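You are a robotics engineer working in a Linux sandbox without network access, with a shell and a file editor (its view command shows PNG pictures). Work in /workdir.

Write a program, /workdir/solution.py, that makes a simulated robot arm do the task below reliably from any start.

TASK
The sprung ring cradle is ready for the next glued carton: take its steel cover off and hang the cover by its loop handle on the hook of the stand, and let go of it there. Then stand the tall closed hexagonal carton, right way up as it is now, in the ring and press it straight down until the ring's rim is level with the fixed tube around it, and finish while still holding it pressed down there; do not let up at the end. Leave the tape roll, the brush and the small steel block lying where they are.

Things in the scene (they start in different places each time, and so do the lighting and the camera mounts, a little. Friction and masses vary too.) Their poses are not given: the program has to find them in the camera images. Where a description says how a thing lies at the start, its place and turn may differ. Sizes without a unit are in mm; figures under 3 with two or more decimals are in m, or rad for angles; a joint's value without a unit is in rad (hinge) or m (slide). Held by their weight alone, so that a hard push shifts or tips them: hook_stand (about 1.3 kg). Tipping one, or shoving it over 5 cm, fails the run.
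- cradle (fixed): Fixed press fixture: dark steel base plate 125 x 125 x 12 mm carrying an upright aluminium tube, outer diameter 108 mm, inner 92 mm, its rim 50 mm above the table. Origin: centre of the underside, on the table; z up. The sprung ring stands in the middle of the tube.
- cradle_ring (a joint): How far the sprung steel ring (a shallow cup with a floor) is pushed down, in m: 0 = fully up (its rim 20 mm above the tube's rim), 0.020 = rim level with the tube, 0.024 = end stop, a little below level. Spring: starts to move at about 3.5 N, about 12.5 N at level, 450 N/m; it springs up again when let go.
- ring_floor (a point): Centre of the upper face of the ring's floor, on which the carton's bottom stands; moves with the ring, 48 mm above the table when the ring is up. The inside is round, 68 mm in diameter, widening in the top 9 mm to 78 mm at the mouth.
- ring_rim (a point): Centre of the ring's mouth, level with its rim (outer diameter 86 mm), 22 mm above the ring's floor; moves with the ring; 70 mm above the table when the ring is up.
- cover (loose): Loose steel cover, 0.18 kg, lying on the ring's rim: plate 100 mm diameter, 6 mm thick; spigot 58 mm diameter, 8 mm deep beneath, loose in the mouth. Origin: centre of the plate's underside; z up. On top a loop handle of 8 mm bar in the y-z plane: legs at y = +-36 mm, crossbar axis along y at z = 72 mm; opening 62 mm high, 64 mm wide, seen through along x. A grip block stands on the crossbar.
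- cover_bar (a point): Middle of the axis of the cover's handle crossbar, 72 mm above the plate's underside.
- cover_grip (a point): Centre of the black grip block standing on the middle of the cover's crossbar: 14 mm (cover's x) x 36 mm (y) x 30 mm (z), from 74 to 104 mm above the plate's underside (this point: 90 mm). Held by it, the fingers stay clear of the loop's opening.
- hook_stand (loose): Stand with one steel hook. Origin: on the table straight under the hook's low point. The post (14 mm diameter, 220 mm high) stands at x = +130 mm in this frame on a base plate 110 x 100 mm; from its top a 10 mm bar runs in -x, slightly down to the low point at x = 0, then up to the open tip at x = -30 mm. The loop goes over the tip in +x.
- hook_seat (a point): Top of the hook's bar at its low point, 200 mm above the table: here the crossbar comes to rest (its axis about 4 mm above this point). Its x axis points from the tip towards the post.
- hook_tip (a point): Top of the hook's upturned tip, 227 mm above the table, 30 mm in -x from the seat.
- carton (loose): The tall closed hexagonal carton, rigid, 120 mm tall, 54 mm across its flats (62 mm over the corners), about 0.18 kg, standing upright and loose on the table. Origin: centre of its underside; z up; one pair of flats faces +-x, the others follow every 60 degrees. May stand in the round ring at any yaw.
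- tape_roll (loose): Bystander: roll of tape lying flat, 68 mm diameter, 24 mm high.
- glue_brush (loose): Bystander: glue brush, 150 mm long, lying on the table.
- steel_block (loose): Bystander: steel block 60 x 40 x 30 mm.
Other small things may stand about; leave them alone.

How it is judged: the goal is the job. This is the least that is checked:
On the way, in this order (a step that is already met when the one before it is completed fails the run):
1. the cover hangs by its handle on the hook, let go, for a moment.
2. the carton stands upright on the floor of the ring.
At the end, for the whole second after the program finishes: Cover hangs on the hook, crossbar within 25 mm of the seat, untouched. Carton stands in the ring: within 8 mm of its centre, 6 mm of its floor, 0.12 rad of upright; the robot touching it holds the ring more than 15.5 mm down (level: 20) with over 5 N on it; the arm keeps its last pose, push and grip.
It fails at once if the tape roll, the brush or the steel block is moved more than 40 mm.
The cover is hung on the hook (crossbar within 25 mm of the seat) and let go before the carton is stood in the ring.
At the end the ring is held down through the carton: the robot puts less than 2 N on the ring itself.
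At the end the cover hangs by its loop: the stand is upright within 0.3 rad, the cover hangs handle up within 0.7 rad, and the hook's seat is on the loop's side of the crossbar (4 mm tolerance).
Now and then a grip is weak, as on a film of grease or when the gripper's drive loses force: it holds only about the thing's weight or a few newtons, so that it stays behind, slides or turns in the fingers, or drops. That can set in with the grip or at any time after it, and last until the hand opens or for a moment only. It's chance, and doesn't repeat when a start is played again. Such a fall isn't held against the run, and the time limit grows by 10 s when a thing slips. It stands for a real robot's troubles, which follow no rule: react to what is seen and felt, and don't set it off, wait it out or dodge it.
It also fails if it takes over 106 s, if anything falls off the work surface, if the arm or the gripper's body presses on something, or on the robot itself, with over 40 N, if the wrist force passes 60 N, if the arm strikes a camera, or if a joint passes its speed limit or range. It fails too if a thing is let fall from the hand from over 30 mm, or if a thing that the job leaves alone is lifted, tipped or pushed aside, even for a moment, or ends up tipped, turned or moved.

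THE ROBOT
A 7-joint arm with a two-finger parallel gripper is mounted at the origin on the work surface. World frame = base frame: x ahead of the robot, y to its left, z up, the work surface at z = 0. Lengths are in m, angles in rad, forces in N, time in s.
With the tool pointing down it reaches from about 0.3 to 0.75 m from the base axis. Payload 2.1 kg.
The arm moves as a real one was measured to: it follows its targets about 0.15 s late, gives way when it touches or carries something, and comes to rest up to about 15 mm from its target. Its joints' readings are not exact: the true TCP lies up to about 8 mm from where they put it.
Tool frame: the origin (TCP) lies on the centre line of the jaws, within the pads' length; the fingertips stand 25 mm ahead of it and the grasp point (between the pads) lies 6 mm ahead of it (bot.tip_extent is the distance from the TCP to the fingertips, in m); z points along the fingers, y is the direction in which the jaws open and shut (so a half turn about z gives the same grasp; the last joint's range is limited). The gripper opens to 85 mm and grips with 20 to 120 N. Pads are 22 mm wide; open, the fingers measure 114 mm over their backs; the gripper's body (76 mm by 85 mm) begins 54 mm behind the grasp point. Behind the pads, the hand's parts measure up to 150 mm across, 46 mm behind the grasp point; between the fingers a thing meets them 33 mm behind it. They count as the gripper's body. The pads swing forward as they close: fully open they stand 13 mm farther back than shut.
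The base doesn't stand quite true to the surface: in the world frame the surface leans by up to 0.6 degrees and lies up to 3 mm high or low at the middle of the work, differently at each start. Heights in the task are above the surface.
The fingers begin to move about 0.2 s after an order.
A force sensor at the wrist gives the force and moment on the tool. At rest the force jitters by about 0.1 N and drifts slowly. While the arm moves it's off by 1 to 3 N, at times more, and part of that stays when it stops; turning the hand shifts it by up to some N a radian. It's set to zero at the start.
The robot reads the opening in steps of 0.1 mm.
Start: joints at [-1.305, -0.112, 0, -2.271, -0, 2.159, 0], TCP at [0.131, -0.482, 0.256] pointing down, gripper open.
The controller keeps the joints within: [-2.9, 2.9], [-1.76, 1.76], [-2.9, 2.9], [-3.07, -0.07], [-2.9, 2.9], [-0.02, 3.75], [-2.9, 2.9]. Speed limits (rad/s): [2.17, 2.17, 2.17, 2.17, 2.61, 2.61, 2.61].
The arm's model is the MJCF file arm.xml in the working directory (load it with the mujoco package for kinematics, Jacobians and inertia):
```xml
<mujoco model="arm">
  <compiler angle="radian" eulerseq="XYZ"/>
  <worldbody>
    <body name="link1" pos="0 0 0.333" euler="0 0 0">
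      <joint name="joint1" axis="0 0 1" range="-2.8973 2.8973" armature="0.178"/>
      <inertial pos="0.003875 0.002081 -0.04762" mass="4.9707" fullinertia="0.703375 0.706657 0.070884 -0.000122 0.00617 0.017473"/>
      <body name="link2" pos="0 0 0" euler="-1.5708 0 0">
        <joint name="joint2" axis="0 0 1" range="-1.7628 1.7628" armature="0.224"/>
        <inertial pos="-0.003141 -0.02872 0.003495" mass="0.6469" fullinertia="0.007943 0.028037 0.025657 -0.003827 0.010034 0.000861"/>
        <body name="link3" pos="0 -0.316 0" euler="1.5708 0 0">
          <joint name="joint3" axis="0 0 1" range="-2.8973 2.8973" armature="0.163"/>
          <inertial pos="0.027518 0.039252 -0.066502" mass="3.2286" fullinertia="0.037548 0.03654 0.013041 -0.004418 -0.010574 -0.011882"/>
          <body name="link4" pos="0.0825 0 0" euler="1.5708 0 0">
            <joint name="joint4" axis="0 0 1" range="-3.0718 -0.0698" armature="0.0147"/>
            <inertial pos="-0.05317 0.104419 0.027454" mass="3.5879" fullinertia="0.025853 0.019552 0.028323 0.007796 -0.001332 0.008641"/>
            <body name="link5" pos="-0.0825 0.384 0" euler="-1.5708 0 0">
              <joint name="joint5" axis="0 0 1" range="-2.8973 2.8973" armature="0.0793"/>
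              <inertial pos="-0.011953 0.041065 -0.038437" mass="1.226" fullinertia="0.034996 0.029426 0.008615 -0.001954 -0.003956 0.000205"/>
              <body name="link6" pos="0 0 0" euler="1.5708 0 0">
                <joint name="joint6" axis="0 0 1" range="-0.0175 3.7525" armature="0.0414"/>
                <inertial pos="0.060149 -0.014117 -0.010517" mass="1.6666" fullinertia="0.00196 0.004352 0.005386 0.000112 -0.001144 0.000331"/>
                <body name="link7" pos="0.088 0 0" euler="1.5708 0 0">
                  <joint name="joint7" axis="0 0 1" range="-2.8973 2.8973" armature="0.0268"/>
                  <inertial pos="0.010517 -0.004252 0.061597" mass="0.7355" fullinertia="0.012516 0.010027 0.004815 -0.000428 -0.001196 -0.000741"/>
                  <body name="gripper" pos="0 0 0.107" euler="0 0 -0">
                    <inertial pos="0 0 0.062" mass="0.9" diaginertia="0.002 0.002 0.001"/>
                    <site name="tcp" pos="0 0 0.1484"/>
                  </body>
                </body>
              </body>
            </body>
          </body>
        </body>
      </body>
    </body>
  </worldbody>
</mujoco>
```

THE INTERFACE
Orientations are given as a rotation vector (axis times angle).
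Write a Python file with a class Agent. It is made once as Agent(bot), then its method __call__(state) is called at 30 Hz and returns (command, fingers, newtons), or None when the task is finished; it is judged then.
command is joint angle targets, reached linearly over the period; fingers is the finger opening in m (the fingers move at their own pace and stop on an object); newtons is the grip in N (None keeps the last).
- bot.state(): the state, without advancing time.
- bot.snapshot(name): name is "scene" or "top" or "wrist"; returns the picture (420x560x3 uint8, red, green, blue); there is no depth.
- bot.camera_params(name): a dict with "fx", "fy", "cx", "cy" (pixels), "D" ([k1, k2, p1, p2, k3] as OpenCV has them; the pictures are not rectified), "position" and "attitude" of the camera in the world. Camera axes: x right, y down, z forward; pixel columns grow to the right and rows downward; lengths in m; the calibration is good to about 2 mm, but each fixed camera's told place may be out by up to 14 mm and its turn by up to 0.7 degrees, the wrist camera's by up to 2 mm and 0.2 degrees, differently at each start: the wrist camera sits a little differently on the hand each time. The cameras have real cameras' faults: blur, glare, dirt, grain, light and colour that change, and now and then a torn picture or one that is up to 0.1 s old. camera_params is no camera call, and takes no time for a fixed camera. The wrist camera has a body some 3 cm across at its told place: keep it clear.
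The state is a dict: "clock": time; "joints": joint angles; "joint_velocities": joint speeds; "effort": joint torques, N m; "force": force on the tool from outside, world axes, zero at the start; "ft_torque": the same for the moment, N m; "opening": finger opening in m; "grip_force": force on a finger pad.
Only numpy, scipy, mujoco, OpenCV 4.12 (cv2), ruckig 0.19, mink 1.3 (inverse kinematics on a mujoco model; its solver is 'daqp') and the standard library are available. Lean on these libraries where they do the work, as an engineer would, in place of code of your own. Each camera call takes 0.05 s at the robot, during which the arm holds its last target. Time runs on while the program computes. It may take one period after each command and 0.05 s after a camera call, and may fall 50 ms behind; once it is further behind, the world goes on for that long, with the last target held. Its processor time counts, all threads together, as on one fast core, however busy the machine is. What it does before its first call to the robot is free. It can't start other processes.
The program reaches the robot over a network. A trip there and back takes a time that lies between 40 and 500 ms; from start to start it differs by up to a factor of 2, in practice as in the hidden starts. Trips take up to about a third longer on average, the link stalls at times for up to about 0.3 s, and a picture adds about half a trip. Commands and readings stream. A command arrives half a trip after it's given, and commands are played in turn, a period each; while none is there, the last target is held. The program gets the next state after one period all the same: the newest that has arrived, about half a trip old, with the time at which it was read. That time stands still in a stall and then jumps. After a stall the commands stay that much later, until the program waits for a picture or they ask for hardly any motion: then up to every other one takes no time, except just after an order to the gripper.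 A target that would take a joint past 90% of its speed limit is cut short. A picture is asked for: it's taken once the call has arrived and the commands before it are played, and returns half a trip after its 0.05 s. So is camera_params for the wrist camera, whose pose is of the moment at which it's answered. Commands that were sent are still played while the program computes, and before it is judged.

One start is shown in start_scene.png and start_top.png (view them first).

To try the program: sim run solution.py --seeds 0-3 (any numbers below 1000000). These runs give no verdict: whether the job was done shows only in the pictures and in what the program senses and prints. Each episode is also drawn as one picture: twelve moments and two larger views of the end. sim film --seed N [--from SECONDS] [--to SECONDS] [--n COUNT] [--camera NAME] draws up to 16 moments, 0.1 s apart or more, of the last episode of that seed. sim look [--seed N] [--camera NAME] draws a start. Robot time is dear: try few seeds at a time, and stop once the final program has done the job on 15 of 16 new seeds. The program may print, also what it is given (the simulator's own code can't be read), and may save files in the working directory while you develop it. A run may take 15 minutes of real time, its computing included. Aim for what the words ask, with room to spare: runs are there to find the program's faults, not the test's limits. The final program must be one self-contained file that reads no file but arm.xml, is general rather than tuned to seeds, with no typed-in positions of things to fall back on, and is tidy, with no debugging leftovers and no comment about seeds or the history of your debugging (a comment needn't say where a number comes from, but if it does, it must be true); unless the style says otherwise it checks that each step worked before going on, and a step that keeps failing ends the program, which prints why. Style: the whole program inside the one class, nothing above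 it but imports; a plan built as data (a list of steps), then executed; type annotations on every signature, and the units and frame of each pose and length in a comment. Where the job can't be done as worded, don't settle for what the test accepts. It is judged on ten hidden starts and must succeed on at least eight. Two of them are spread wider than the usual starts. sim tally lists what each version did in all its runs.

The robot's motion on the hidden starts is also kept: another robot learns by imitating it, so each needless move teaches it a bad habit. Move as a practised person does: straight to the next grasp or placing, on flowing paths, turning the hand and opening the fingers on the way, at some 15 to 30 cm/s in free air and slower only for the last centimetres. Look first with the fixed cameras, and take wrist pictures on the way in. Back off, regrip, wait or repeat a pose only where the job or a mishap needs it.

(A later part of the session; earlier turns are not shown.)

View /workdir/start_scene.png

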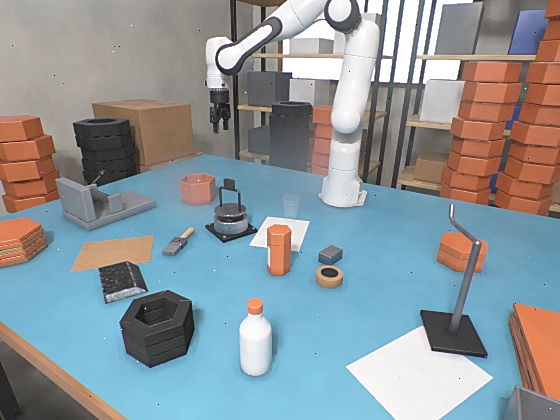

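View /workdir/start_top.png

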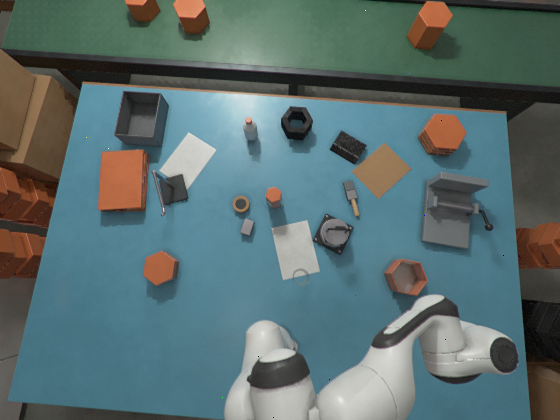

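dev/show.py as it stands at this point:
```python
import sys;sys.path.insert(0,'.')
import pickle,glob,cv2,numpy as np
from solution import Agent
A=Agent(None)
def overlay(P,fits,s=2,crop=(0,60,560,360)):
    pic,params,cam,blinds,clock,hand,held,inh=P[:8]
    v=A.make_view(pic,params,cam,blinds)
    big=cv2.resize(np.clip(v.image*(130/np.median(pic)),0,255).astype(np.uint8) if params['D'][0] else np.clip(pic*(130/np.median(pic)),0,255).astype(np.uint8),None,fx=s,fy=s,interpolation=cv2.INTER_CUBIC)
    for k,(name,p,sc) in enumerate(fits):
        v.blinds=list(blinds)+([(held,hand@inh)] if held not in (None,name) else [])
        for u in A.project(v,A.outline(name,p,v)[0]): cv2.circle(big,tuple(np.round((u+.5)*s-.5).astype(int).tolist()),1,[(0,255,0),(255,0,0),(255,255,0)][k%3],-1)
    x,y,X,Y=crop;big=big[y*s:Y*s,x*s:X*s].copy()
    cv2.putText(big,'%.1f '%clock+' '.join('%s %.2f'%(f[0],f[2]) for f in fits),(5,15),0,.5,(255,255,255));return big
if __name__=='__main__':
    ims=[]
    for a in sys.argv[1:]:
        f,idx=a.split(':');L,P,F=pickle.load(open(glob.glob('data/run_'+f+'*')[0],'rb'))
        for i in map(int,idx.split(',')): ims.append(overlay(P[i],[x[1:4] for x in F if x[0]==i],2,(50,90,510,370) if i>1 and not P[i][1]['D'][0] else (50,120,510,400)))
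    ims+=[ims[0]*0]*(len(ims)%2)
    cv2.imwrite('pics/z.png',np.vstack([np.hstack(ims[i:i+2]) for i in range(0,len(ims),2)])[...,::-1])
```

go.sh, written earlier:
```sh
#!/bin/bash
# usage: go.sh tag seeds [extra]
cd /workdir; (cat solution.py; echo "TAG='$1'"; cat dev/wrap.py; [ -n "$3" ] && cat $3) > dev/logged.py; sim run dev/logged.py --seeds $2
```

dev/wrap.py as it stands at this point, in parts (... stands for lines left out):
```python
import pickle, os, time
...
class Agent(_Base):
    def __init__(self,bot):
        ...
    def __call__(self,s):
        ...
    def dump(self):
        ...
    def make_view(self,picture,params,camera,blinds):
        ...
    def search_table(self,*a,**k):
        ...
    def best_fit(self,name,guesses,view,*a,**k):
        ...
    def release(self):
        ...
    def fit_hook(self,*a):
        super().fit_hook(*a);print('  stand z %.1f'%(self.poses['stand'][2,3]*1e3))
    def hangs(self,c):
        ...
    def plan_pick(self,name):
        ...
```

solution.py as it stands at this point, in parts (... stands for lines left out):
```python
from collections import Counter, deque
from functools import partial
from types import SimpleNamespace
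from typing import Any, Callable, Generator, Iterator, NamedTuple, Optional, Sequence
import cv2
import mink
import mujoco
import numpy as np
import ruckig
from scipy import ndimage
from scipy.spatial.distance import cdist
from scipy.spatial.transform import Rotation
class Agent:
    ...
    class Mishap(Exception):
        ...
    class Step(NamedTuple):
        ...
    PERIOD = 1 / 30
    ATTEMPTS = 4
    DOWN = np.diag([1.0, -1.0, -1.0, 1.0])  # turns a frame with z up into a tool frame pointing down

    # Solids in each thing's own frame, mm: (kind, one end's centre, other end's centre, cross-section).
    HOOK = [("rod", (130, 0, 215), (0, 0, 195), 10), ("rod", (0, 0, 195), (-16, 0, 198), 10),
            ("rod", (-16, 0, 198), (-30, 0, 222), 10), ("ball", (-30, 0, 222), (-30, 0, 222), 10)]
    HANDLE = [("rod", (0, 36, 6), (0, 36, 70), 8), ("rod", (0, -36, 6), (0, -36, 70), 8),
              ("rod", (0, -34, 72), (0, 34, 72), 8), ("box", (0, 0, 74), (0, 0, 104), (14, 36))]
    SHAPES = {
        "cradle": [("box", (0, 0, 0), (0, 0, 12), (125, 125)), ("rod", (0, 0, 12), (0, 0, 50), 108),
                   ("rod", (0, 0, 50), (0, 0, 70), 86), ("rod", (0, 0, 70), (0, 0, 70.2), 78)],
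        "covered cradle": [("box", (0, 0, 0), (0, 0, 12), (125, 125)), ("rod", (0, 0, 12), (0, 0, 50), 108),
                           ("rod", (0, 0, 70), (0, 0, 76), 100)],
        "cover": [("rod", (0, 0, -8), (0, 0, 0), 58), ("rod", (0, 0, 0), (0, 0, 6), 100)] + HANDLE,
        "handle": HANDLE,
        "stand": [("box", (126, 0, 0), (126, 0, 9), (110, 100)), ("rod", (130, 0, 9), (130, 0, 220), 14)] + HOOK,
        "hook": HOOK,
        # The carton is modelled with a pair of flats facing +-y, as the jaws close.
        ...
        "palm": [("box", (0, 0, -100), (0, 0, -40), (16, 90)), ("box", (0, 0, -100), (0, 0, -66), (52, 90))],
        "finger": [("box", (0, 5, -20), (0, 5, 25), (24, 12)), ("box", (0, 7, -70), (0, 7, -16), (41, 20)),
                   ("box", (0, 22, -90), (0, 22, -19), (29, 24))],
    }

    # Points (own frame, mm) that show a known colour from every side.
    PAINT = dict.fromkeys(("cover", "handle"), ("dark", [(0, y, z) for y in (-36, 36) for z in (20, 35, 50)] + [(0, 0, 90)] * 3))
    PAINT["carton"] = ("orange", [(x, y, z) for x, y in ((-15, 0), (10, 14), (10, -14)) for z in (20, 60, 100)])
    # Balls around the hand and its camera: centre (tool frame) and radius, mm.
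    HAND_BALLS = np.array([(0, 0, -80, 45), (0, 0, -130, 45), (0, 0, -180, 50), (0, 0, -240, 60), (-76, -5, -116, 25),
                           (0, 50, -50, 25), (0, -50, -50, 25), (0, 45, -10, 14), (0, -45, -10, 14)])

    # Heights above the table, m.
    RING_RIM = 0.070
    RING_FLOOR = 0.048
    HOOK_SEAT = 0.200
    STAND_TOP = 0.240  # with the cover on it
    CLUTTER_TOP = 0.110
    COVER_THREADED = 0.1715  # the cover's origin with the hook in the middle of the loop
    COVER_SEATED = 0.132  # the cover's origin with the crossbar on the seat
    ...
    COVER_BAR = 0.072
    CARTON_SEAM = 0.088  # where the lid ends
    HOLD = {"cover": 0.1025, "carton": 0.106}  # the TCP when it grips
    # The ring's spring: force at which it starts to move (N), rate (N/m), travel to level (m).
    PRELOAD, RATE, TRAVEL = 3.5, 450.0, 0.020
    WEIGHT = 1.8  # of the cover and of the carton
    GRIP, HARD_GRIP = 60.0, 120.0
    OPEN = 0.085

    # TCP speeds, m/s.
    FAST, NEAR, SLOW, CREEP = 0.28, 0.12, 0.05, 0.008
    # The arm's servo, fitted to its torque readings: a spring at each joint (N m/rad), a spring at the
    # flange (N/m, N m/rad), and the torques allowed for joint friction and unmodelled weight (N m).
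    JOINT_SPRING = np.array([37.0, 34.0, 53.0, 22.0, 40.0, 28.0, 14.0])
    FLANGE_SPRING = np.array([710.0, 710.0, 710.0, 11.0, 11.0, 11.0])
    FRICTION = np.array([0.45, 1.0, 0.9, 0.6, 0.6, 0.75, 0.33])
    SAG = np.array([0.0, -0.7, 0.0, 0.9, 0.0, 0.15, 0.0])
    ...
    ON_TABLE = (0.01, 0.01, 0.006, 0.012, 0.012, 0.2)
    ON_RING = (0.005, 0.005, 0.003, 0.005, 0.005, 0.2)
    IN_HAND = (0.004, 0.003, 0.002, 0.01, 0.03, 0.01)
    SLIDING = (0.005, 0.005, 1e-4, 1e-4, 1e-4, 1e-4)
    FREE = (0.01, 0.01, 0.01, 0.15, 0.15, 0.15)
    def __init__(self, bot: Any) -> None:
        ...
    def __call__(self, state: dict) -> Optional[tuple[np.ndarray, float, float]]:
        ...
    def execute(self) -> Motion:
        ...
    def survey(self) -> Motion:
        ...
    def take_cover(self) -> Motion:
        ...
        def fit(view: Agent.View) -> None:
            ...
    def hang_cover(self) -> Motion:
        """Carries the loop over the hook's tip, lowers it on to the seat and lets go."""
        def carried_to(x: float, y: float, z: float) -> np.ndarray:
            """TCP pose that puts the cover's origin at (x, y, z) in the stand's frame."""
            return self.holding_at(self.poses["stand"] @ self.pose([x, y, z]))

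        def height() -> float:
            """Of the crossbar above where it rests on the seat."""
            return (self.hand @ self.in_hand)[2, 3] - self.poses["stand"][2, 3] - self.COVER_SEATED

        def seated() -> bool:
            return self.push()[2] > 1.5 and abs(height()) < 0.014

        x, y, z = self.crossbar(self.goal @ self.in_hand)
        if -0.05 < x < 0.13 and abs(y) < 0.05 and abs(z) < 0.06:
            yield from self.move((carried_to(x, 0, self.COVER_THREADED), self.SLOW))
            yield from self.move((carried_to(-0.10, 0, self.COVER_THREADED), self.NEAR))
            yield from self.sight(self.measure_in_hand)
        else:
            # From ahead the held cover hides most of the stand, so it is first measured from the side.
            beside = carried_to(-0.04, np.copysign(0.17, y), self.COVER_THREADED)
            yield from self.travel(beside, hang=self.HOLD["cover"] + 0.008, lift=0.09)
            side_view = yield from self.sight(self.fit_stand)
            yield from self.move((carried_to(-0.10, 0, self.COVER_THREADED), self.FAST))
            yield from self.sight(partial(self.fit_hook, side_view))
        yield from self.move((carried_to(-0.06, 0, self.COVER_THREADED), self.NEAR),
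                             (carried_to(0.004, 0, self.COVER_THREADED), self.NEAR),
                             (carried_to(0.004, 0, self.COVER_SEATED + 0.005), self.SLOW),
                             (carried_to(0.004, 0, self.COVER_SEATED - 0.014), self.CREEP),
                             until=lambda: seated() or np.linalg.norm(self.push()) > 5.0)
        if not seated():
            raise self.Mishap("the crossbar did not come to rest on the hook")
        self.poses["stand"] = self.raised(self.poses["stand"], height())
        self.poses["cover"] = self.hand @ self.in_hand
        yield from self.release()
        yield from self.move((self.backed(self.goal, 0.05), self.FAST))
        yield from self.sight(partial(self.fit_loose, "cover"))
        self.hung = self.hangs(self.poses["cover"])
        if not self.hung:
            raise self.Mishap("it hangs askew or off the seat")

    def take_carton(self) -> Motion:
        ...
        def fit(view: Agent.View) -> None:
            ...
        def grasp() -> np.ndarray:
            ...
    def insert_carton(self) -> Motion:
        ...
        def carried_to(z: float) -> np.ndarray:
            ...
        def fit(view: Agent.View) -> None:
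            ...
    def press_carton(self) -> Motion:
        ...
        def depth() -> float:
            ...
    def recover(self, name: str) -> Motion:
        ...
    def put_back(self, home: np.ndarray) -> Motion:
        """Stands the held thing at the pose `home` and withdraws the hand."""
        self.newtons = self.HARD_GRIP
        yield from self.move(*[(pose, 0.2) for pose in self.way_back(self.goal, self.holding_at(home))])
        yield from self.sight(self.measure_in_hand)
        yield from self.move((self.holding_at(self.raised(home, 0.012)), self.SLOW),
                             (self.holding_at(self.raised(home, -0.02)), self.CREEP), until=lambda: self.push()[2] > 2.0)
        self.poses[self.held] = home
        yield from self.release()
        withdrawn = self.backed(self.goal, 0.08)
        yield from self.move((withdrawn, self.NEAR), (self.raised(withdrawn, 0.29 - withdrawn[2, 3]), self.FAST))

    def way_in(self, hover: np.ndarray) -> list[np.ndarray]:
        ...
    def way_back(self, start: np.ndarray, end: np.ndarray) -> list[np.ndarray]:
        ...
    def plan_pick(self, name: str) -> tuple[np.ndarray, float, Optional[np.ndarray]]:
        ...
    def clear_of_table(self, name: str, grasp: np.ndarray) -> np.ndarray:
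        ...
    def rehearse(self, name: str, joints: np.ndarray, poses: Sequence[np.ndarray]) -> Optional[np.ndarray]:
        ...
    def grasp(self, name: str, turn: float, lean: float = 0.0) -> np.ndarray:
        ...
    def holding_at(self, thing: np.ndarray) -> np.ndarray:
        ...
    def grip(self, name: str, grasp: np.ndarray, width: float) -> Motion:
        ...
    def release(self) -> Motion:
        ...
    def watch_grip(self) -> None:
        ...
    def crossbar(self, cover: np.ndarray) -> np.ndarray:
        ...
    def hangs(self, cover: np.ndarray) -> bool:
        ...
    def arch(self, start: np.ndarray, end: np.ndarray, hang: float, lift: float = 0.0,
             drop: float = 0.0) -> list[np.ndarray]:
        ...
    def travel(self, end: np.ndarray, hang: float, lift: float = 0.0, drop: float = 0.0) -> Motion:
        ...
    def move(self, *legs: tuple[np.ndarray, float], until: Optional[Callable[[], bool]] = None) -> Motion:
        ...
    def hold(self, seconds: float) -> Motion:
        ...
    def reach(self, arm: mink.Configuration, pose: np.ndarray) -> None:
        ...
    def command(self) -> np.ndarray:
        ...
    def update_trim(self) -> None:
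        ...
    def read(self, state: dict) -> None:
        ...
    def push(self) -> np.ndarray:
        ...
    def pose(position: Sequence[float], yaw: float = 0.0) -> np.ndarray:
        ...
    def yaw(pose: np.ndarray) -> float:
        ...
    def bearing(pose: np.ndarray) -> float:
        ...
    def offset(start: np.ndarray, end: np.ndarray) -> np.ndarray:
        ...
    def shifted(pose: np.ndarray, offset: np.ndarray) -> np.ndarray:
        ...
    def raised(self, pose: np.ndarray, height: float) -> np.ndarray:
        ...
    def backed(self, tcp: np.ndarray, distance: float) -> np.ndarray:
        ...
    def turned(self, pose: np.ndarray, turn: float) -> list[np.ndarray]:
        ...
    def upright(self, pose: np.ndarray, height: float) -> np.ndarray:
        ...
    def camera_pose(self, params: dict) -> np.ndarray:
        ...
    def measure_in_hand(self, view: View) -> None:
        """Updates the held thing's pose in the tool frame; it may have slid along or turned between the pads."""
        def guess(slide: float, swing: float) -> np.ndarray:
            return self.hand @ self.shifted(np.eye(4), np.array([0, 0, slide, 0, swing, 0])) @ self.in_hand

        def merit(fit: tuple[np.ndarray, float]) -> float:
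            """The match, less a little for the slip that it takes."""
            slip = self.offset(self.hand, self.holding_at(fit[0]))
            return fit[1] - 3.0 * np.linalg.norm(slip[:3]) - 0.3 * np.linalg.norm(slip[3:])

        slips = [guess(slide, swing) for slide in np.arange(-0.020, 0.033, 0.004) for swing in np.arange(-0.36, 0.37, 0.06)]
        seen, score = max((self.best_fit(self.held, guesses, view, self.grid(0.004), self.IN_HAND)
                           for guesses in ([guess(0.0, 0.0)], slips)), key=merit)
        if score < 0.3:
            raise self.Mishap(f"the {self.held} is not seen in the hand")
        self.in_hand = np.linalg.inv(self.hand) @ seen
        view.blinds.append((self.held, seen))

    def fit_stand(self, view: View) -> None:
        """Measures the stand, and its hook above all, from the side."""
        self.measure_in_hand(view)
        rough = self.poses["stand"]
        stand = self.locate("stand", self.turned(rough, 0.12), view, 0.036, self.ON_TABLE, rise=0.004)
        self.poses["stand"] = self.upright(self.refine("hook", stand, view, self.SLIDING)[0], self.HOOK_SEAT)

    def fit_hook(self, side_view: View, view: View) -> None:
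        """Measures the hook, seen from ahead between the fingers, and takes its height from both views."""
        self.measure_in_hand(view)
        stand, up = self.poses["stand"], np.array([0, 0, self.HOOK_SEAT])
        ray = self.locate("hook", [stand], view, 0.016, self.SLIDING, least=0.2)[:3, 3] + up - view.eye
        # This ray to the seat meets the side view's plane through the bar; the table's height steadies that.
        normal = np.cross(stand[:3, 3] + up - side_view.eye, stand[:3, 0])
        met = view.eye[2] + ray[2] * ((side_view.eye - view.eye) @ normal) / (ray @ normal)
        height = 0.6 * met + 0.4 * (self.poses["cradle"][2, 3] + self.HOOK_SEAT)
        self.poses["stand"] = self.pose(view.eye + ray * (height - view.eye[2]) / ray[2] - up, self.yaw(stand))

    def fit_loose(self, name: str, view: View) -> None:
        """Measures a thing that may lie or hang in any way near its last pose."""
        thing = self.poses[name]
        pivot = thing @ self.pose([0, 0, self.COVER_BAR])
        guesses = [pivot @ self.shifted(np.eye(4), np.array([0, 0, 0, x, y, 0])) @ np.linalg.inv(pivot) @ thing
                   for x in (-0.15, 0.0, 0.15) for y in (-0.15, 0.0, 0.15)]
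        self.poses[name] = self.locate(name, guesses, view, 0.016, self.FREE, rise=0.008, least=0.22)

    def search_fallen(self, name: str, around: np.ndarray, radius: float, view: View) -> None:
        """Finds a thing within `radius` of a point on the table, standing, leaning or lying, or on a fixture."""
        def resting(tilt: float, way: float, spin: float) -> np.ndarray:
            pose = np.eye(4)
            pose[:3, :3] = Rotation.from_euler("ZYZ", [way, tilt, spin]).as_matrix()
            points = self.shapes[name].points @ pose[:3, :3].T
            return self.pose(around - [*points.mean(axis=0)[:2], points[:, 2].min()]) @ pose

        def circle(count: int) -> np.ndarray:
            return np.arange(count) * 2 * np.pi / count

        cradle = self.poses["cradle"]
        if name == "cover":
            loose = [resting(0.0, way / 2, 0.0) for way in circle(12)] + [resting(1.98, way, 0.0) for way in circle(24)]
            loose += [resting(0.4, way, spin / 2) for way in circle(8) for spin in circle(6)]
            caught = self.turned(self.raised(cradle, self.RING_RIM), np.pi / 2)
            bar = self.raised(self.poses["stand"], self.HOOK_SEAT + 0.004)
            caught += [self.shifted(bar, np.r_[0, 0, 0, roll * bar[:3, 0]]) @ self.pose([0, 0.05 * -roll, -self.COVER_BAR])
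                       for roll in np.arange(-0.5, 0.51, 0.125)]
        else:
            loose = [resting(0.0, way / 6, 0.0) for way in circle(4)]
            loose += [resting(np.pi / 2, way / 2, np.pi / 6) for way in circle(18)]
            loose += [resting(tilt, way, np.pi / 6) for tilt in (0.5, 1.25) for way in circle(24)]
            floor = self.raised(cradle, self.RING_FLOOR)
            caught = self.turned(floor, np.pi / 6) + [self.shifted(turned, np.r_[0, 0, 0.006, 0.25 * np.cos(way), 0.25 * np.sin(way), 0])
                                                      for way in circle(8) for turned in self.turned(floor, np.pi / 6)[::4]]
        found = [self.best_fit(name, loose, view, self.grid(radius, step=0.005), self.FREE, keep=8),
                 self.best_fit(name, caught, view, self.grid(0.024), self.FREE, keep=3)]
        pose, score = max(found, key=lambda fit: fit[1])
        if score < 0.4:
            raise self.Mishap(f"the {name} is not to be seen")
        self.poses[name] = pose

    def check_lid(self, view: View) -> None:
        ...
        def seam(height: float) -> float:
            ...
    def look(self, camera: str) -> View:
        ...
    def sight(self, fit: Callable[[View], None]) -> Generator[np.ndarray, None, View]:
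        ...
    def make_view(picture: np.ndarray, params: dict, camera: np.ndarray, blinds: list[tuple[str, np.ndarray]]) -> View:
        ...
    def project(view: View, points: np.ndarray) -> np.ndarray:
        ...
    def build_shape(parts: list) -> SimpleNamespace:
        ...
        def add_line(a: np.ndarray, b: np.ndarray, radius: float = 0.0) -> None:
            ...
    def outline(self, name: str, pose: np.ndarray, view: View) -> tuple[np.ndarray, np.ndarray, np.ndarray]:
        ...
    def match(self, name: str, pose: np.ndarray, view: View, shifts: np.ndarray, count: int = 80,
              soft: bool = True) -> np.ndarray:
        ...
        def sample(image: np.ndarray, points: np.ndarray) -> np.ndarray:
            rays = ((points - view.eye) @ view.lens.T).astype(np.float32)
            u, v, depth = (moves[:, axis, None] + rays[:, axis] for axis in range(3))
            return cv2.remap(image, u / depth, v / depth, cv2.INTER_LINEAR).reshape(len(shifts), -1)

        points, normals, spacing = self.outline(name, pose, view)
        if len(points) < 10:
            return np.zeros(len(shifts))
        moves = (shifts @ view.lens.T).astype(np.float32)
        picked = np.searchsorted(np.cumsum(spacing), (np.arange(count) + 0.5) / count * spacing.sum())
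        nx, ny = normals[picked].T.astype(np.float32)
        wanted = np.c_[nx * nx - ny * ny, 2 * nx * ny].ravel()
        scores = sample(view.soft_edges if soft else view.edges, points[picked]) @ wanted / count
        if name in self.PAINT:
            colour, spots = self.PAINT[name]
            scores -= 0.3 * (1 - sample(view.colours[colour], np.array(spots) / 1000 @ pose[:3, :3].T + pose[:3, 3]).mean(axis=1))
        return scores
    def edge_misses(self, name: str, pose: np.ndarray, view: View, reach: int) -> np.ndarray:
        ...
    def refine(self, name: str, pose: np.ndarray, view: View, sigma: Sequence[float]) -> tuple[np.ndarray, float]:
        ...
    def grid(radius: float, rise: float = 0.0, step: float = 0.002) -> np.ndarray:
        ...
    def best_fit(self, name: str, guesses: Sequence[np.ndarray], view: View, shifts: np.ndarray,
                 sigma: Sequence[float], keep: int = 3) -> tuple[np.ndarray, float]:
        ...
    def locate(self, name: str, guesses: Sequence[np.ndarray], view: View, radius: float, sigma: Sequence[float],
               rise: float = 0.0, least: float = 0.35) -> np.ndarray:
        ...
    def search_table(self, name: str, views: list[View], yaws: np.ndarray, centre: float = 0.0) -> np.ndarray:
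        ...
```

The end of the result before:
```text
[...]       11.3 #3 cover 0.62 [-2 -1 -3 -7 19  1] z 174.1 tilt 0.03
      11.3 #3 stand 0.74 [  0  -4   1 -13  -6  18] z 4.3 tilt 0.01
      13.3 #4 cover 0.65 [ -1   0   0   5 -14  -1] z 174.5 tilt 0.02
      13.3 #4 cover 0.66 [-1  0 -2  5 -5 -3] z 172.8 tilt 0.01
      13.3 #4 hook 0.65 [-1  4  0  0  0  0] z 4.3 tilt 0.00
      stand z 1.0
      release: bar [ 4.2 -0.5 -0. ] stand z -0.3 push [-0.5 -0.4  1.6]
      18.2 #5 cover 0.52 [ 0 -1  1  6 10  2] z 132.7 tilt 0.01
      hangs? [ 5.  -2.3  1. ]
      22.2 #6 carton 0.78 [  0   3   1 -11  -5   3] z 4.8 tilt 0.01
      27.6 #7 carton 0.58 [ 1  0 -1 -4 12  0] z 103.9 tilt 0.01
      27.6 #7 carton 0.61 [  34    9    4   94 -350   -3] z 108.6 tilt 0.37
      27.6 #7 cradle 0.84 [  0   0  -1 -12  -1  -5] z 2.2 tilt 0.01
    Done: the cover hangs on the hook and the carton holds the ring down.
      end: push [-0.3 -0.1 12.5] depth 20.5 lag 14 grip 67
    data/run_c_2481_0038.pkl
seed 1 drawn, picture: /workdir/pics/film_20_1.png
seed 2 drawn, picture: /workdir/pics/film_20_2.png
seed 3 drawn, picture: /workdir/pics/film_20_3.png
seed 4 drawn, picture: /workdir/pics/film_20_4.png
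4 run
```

```bash
cd /workdir; wc -l solution.py; grep -c "def " solution.py; grep "    def " solution.py | sort | uniq -d; cat > dev/crop.py <<'E'
import sys;sys.path.insert(0,'dev')
from show import *
ims=[]
for a in sys.argv[1:]:
    f,idx=a.split(':');L,P,F=pickle.load(open(glob.glob('data/run_'+f+'*')[0],'rb'))
    for i in map(int,idx.split(',')):
        fs={}
        for x in F:
            if x[0]==i: fs.setdefault(x[1],x[1:4])
        ims.append(overlay(P[i],list(fs.values()),3,(205,150,355,335)))
ims+=[ims[0]*0]*(-len(ims)%4)
cv2.imwrite('pics/z.png',np.vstack([np.hstack(ims[i:i+4]) for i in range(0,len(ims),4)])[...,::-1])
E
python dev/crop.py c_2485:4,5,6,8 c_2556:2,4,5,7 c_2541:4,5 c_2481:4,7
```

View /workdir/pics/z.png

View /workdir/pics/film_20_1.png

```text
959 solution.py
77
        def fit(view: Agent.View) -> None:
```

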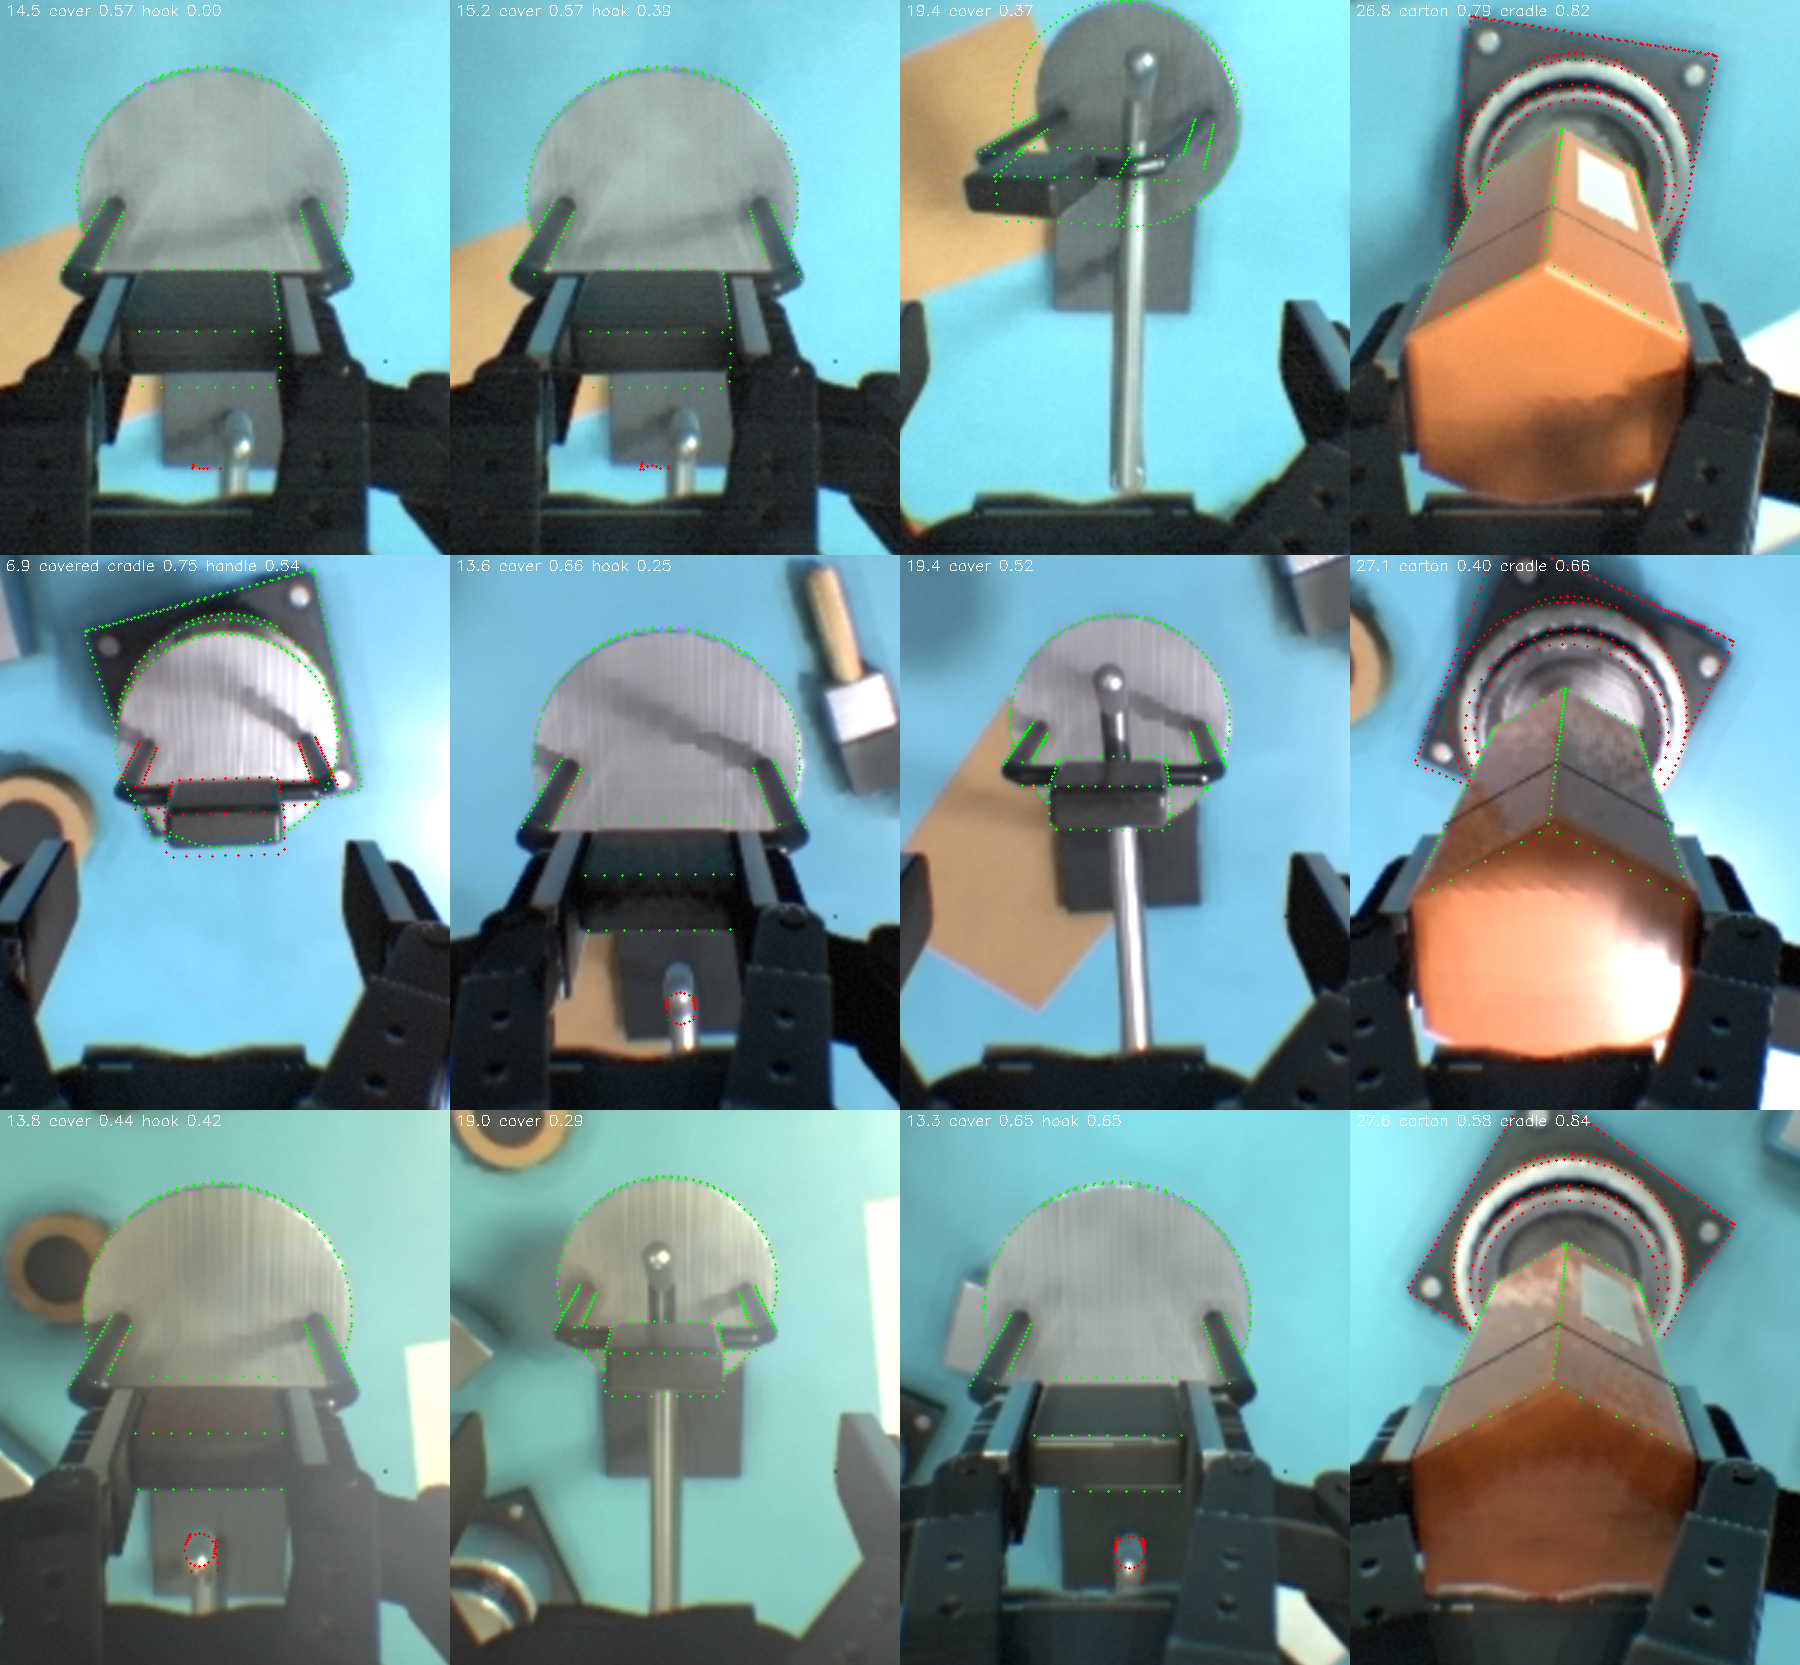

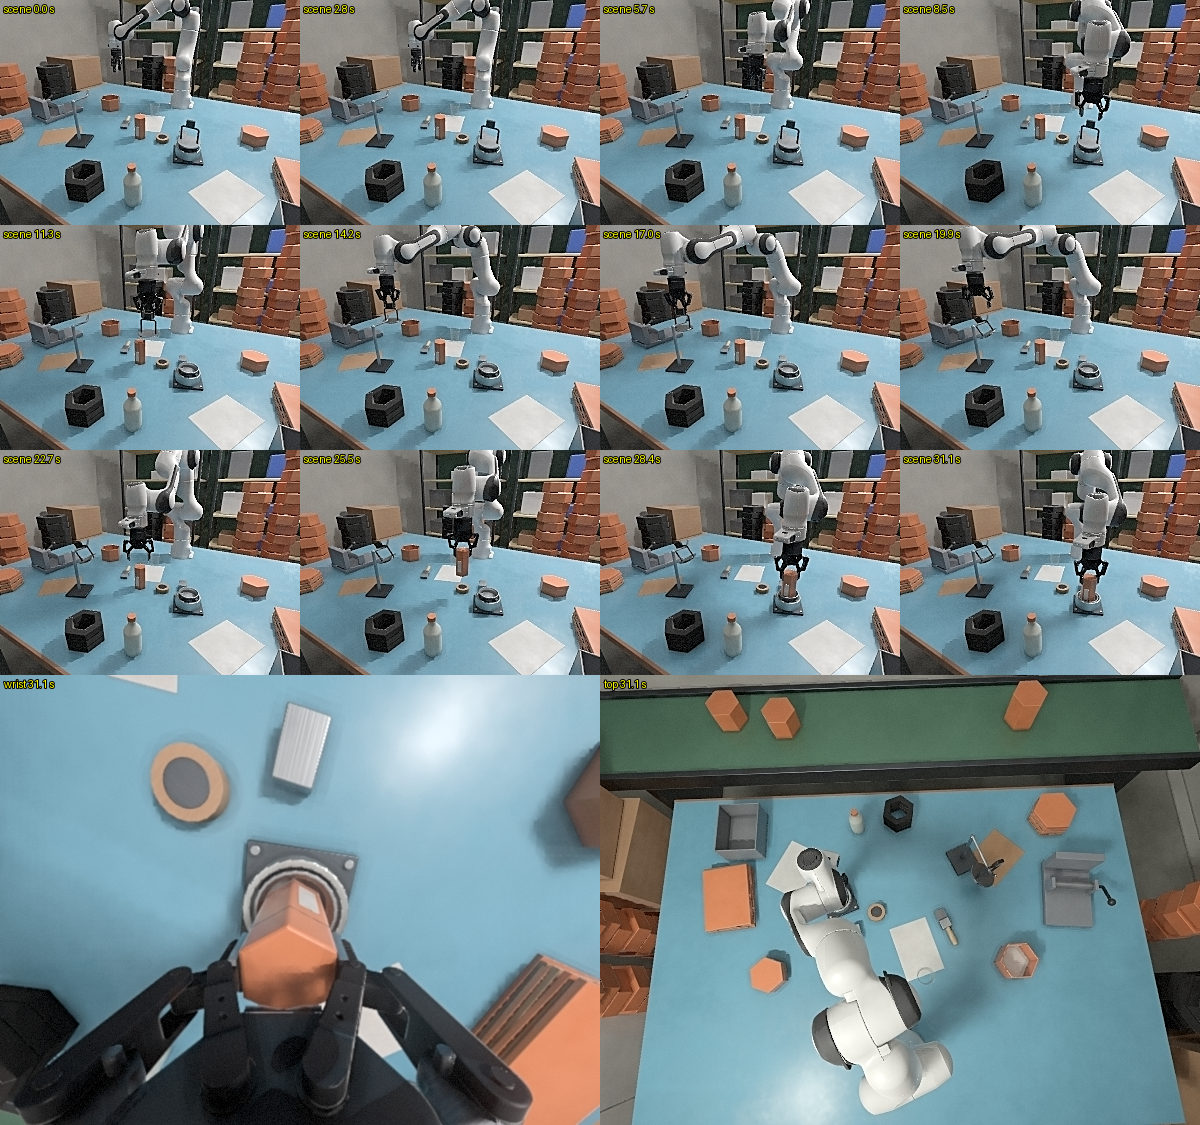

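```bash
cd /workdir; cat > dev/t11.py <<'E'
import sys;sys.path.insert(0,'dev');sys.path.insert(0,'.')
from show import *
D=[pickle.load(open(f,'rb')) for f in sorted(glob.glob('data/run_[bc]*'))];items=[]
for L,P,F in D:
    seen=set()
    for i,name,p,sc,*_ in F:
        if i>1 and name in('cover','handle') and sc>.44 and i not in seen: seen.add(i);items.append((A.make_view(*P[i][:4]),p,P[i][6]))
print(len(items))
def ev(bx=14,by=36,z0=74,z1=104,ly=36,d=8,pd=100):
    A.shapes['cover']=A.build_shape([("rod",(0,0,0),(0,0,6),pd),("rod",(0,ly,6),(0,ly,66),d),("rod",(0,-ly,6),(0,-ly,66),d),("rod",(0,-30,72),(0,30,72),d),("box",(0,0,z0),(0,0,z1),(bx,by))]);r=[];dz=[]
    for v,p,h in items:
        best=[]
        for z in(-.004,0,.004):
            q,_=A.refine('cover',A.raised(p,z),v,(.005,.005,.005,.01,.02,.05));m=A.edge_misses('cover',q,v,3);best.append((np.mean(np.exp(-m[:,0]**2/1.)*(m[:,1]>.1)),q[2,3]-p[2,3]))
        r.append(max(best)[0]);dz.append([max(best)[1],np.ptp([b[1] for b in best])])
    return np.round([np.mean(r),*np.mean(dz,0)*1e3],3)
for k in [{},dict(bx=12),dict(bx=10),dict(bx=12,z0=75,z1=103,by=35),dict(bx=11,z0=76,z1=103,by=34),dict(z1=100),dict(bx=12,z1=101,by=35),dict(bx=11,z0=76,z1=103,by=34,d=7),dict(bx=11,z0=76,z1=103,by=34,ly=35),dict(bx=11,z0=76,z1=103,by=34,pd=99),dict(bx=11,z0=76,z1=103,by=34,pd=98,d=7)]: print(k,ev(**k))
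E
OMP_NUM_THREADS=1 python dev/t11.py
```

```text
30
{} [0.662 0.823 3.38 ]
{'bx': 12} [ 0.685 -0.1    1.686]
{'bx': 10} [0.712 0.205 1.614]
{'bx': 12, 'z0': 75, 'z1': 103, 'by': 35} [0.706 0.238 1.275]
{'bx': 11, 'z0': 76, 'z1': 103, 'by': 34} [0.686 0.627 1.503]
{'z1': 100} [0.694 0.623 1.925]
{'bx': 12, 'z1': 101, 'by': 35} [0.696 1.231 1.755]
{'bx': 11, 'z0': 76, 'z1': 103, 'by': 34, 'd': 7} [0.732 0.972 1.555]
{'bx': 11, 'z0': 76, 'z1': 103, 'by': 34, 'ly': 35} [0.643 1.94  1.507]
{'bx': 11, 'z0': 76, 'z1': 103, 'by': 34, 'pd': 99} [0.685 1.931 1.581]
{'bx': 11, 'z0': 76, 'z1': 103, 'by': 34, 'pd': 98, 'd': 7} [0.714 2.651 1.846]
```

```bash
cd /workdir; python - <<'E'
exec(open('dev/ed.py').read())
between('    HANDLE = [','    SHAPES = {','''    # The black handle is drawn slightly undersize, as it shows in the pictures.
    HANDLE = [("rod", (0, 36, 6), (0, 36, 67), 7), ("rod", (0, -36, 6), (0, -36, 67), 7),
              ("rod", (0, -31, 72), (0, 31, 72), 7), ("box", (0, 0, 75), (0, 0, 103), (11, 35))]
''')
rep('for z in (20, 60, 100)]','for z in (30, 90, 115)]')
rep('''            scores -= 0.3 * (1 - sample(view.colours[colour], np.array(spots) / 1000 @ pose[:3, :3].T + pose[:3, 3]).mean(axis=1))
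''','''            shown = sample(view.colours[colour], np.array(spots) / 1000 @ pose[:3, :3].T + pose[:3, 3]).mean(axis=1)
            scores -= 0.3 * np.maximum(1 - 1.4 * shown, 0)
''')
between('        x, y, z = self.crossbar(self.goal','        if not seated():','''        x, y, z = self.crossbar(self.goal @ self.in_hand)
        legs = [(carried_to(0.004, 0, self.COVER_THREADED), self.NEAR)]
        if not (-0.04 < x < 0.13 and abs(y) < 0.035 and abs(z) < 0.06):
            # From ahead the held cover hides the stand, so the stand is measured from its side.
            beside = carried_to(-0.04, np.copysign(0.17, y), self.COVER_THREADED)
            if abs(y) < 0.12 and -0.12 < x < 0.0:
                yield from self.move((self.pose(-0.06 * self.poses["stand"][:3, 0]) @ self.goal, self.NEAR))
            yield from self.travel(beside, hang=self.HOLD["cover"] + 0.008, lift=self.lift_to(beside))
            yield from self.sight(self.fit_stand)
            legs = [(carried_to(-0.11, 0, self.COVER_THREADED), self.FAST),
                    (carried_to(-0.08, 0, self.COVER_THREADED), self.NEAR),
                    (carried_to(0.004, 0, self.COVER_THREADED), self.NEAR)]
        yield from self.move(*legs, until=lambda: np.linalg.norm(self.push()) > 6.0)
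        if np.linalg.norm(self.push()) > 6.0:
            raise self.Mishap("the cover bumped into the hook")
        yield from self.sight(self.fit_hook)
        yield from self.move((carried_to(0.004, 0, self.COVER_SEATED + 0.025), self.SLOW),
                             (carried_to(0.004, 0, self.COVER_SEATED + 0.006), self.SLOW),
                             (carried_to(0.004, 0, self.COVER_SEATED - 0.014), self.CREEP),
                             until=lambda: seated() or np.linalg.norm(self.push()) > 5.0)
''')
rep('lift=self.lift_to(beside))','lift=min(beside[2, 3] - self.goal[2, 3], 0.15))')
rep('''        self.poses["cover"] = self.hand @ self.in_hand
        yield from self.release()''','''        yield from self.release()''')
rep('''        yield from self.sight(partial(self.fit_loose, "cover"))
        self.hung''','''        yield from self.sight(self.fit_hanging)
        self.hung''')
rep('''            return fit[1] - 3.0 * np.linalg.norm(slip[:3]) - 0.3 * np.linalg.norm(slip[3:])''','''            return fit[1] - 3.0 * np.linalg.norm(slip[:3]) - 0.8 * np.linalg.norm(slip[3:])''')
rep('np.arange(-0.36, 0.37, 0.06)]','np.arange(-0.18, 0.19, 0.06)]')
between('    def fit_stand','    def fit_loose','''    def fit_stand(self, view: View) -> None:
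        """Measures the stand from the side; one view is unsure of the height, so the cradle's is averaged in."""
        self.measure_in_hand(view)
        stand = self.locate("stand", self.turned(self.poses["stand"], 0.12), view, 0.036, self.ON_TABLE, rise=0.004)
        stand = self.upright(stand, self.HOOK_SEAT)
        self.poses["stand"] = self.raised(stand, (self.poses["cradle"] - stand)[2, 3] / 2)

    def fit_hook(self, view: View) -> None:
        """Measures the hook where it passes through the loop."""
        self.measure_in_hand(view)
        self.poses["stand"] = self.locate("hook", self.turned(self.poses["stand"], 0.0), view, 0.02, self.SLIDING, least=0.3)

    def on_hook(self) -> list[np.ndarray]:
        """Poses in which the cover may hang: the further along the crossbar the hook is, the more it tilts."""
        seat = self.raised(self.poses["stand"], self.HOOK_SEAT + 0.004)
        return [seat @ self.shifted(np.eye(4), np.array([0, 0, 0, roll, 0, turn]))
                @ self.pose([0, -0.054 * np.tan(roll), -self.COVER_BAR])
                for roll in np.arange(-0.5, 0.51, 0.1) for turn in (-0.2, 0.0, 0.2)]

    def fit_hanging(self, view: View) -> None:
        view.blinds.append(("hook", self.poses["stand"]))
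        self.poses["cover"] = self.locate("cover", self.on_hook(), view, 0.012, self.FREE, least=0.25)

''')
between('''            bar = self.raised(self.poses["stand"], self.HOOK_SEAT + 0.004)
            caught''','        else:\n            loose = [resting(0.0, way / 6','')
rep('caught = self.turned(self.raised(cradle, self.RING_RIM), np.pi / 2)','caught = self.turned(self.raised(cradle, self.RING_RIM), np.pi / 2) + self.on_hook()')
rep('''self.turned(self.poses["stand"], 0.0)''','''[self.poses["stand"]]''')
rep('0.05, 0.008','0.05, 0.009')if '0.05, 0.008' in s else 0
save()
E
sed -i "s/super().fit_hook(\*a);print('  stand z/super().fit_hook(*a);print('  stand z/" dev/wrap.py; dev/go.sh d 1,3,5,6
```

```text
seed 1: ran (30.55 s, 2.46 s of it while the program computed)
  peaks (forces smoothed over 0.04 s; joint_speed as a share of its limit): {'wrist_N': 11.11, 'joint_speed': 0.36}
  printed:
      0.0 #1 cover 0.76 [  20   -8   -2    0    0 -477] z 68.1 tilt 0.00
      7.1 #2 covered cradle 0.70 [  9 -15   3  -7  -2   3] z 2.7 tilt 0.01
      7.1 #2 handle 0.67 [ 0  1 -2 -2  1 52] z 70.9 tilt 0.00
      12.0 #3 cover 0.63 [-2 -4  0 -3  6  1] z 175.9 tilt 0.01
      12.0 #3 cover 0.63 [-2 -4  0 -3  6  1] z 175.9 tilt 0.01
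      12.0 #3 stand 0.67 [  0 -13  -1 -14   6   3] z 1.9 tilt 0.02
      15.0 #4 cover 0.66 [ 0  0  0 -3 -1  4] z 174.7 tilt 0.01
      15.0 #4 cover 0.66 [ 0  0 -1 -8  8  2] z 173.0 tilt 0.01
      15.0 #4 hook 0.61 [-5  2  0  0  0  0] z 2.3 tilt 0.00
      stand z 2.3
      release: bar [ 4.   0.1 -0. ] stand z 2.8 push [-0.3  0.2  1.7]
      18.7 #5 cover 0.59 [ 3  1  0  0  2 -9] z 134.6 tilt 0.00
      hangs? [ 2.9 -0.2 -0.2]
      21.5 #6 carton 0.85 [ -7  -6  -1 -12  -2  -3] z 2.0 tilt 0.01
      26.2 #7 carton 0.81 [ 0 -2  0 -6  7  3] z 104.3 tilt 0.02
      26.2 #7 carton 0.81 [ 0 -2  0 -6  7  3] z 104.3 tilt 0.02
      26.2 #7 cradle 0.84 [  1   0  -1 -11  -5   4] z 1.3 tilt 0.01
    Done: the cover hangs on the hook and the carton holds the ring down.
      end: push [-0.6 -0.5 13. ] depth 19.2 lag 12 grip 66
    data/run_d_2485_0088.pkl
seed 3: ran (29.77 s, 1.71 s of it while the program computed)
  peaks (forces smoothed over 0.04 s; joint_speed as a share of its limit): {'wrist_N': 12.07, 'joint_speed': 0.38}
  printed:
      0.0 #1 cover 0.74 [  11    8   -1    0    0 -615] z 68.6 tilt 0.00
      6.2 #2 covered cradle 0.73 [  6   1   4   4 -11   9] z 4.1 tilt 0.01
      6.2 #2 handle 0.74 [-2  1 -4  0  0 26] z 69.8 tilt 0.00
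      11.0 #3 cover 0.76 [ -1   0   1   0 -26   0] z 177.7 tilt 0.03
      11.0 #3 cover 0.79 [  0  -1   2  -3 -43   0] z 178.5 tilt 0.05
      11.0 #3 stand 0.66 [ -7  -3   2   4  -5 -55] z 6.0 tilt 0.01
      13.9 #4 cover 0.76 [-1  0  0  3 15  0] z 177.3 tilt 0.02
      13.9 #4 cover 0.76 [-1  0  0  3 15  0] z 177.3 tilt 0.02
      13.9 #4 hook 0.58 [11  2  0  0  0  0] z 5.1 tilt 0.00
      stand z 5.1
      release: bar [ 3.8 -1.2 -0. ] stand z 4.9 push [-0.4 -0.3  1.7]
      17.8 #5 cover 0.65 [  1  -8  -2 -90  -9 -46] z 135.0 tilt 0.09
      hangs? [ 1.  -1.5 -2.2]
      20.4 #6 carton 0.79 [ -5  -6  -4  -9  -9 -16] z 0.2 tilt 0.01
      25.4 #7 carton 0.59 [  2   0   0  -1 -14   1] z 104.3 tilt 0.01
      25.4 #7 carton 0.61 [  2   0   0   4 -18   0] z 104.5 tilt 0.02
      25.4 #7 cradle 0.75 [ -4  -2   0   4  -5 -24] z 4.5 tilt 0.01
    Done: the cover hangs on the hook and the carton holds the ring down.
      end: push [ 1.1  1.  14. ] depth 15.6 lag 12 grip 67
    data/run_d_2556_0012.pkl
seed 5: ran (29.2 s, 2.46 s of it while the program computed)
  peaks (forces smoothed over 0.04 s; joint_speed as a share of its limit): {'wrist_N': 10.82, 'joint_speed': 0.31}
  printed:
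      0.0 #1 cover 0.60 [ 4 -6  1  0  0 99] z 70.7 tilt 0.00
      5.7 #2 covered cradle 0.67 [ 5 -1 -1 -8 -8  2] z -1.5 tilt 0.01
      5.7 #2 handle 0.68 [ 0  0  0 -1  0  0] z 68.9 tilt 0.00
      9.5 #3 cover 0.66 [-1  0  0 -2 -5  1] z 171.2 tilt 0.00
      9.5 #3 cover 0.68 [-1  0 -5  0 26  1] z 166.0 tilt 0.03
      9.5 #3 stand 0.67 [-3 -3  1 -7 -3  9] z -0.7 tilt 0.01
      12.4 #4 cover 0.72 [0 0 0 1 2 0] z 169.4 tilt 0.01
      12.4 #4 cover 0.72 [0 0 0 1 2 0] z 169.4 tilt 0.01
      12.4 #4 hook 0.73 [4 2 0 0 0 0] z -1.1 tilt 0.00
      stand z -1.1
      release: bar [ 3.7 -1.  -0. ] stand z 1.3 push [-0.5 -0.1  2.1]
      15.9 #5 cover 0.61 [ 3 -2  0 16 -5  4] z 133.3 tilt 0.02
      hangs? [ 2.9 -2.9 -0. ]
      18.5 #6 carton 0.82 [  3   4   5   3 -10  -9] z 3.1 tilt 0.01
      24.8 #7 carton 0.64 [  1   0   0   5 -12   0] z 97.8 tilt 0.01
      24.8 #7 carton 0.65 [  1   1   0   9 -19  -1] z 97.9 tilt 0.02
      24.8 #7 cradle 0.80 [ 1 -2  0 -7 -6  1] z -1.4 tilt 0.01
    Done: the cover hangs on the hook and the carton holds the ring down.
      end: push [-1.4  0.9 12.8] depth 19.4 lag 12 grip 66
    data/run_d_2522_0065.pkl
seed 6: ran (31.69 s, 2.46 s of it while the program computed)
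  peaks (forces smoothed over 0.04 s; joint_speed as a share of its limit): {'wrist_N': 11.78, 'joint_speed': 0.4}
  printed:
      0.0 #1 cover 0.59 [  7   1   0   0   0 164] z 70.2 tilt 0.00
      5.5 #2 covered cradle 0.64 [  1  -3   5 -11  -2 -23] z 5.0 tilt 0.01
      5.5 #2 handle 0.70 [  0   2   2  -2   2 -11] z 77.0 tilt 0.00
      9.4 #3 cover 0.61 [-1 -1 -1 -1  6  1] z 178.3 tilt 0.01
      9.4 #3 cover 0.63 [-2 -1 -6 10 47  1] z 173.0 tilt 0.05
      9.4 #3 stand 0.71 [  0  -3  -1 -15   2   7] z 3.7 tilt 0.02
      12.2 #4 cover 0.64 [ 0  0  0 -4  2  2] z 173.4 tilt 0.01
      12.2 #4 cover 0.67 [ 0  0 -2  0 16  2] z 171.2 tilt 0.00
      12.2 #4 hook 0.42 [8 0 0 0 0 0] z 4.3 tilt 0.00
      stand z 4.3
      release: bar [ 3.7 -1.5 -0. ] stand z 4.5 push [-0.3  0.4  1.6]
      16.1 #5 cover 0.49 [  2  -3   2  -2 -13   2] z 138.9 tilt 0.01
      hangs? [ 1.8 -2.7  2.4]
      19.4 #6 carton 0.74 [   9    3    3   -5  -11 -120] z 8.2 tilt 0.01
      26.6 #7 carton 0.52 [  1   0   0  -3 -10   0] z 105.4 tilt 0.01
      26.6 #7 carton 0.55 [ 1  0 -3 -4 -7  1] z 102.6 tilt 0.01
      26.6 #7 cradle 0.80 [  0   0  -3  -5  -5 -12] z 1.9 tilt 0.01
    Done: the cover hangs on the hook and the carton holds the ring down.
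      end: push [ 1.1  1.6 12.7] depth 18.6 lag 17 grip 65
    data/run_d_2847_0088.pkl
seed 1 drawn, picture: /workdir/pics/film_24_1.png
seed 3 drawn, picture: /workdir/pics/film_24_3.png
seed 5 drawn, picture: /workdir/pics/film_24_5.png
seed 6 drawn, picture: /workdir/pics/film_24_6.png
4 run
```

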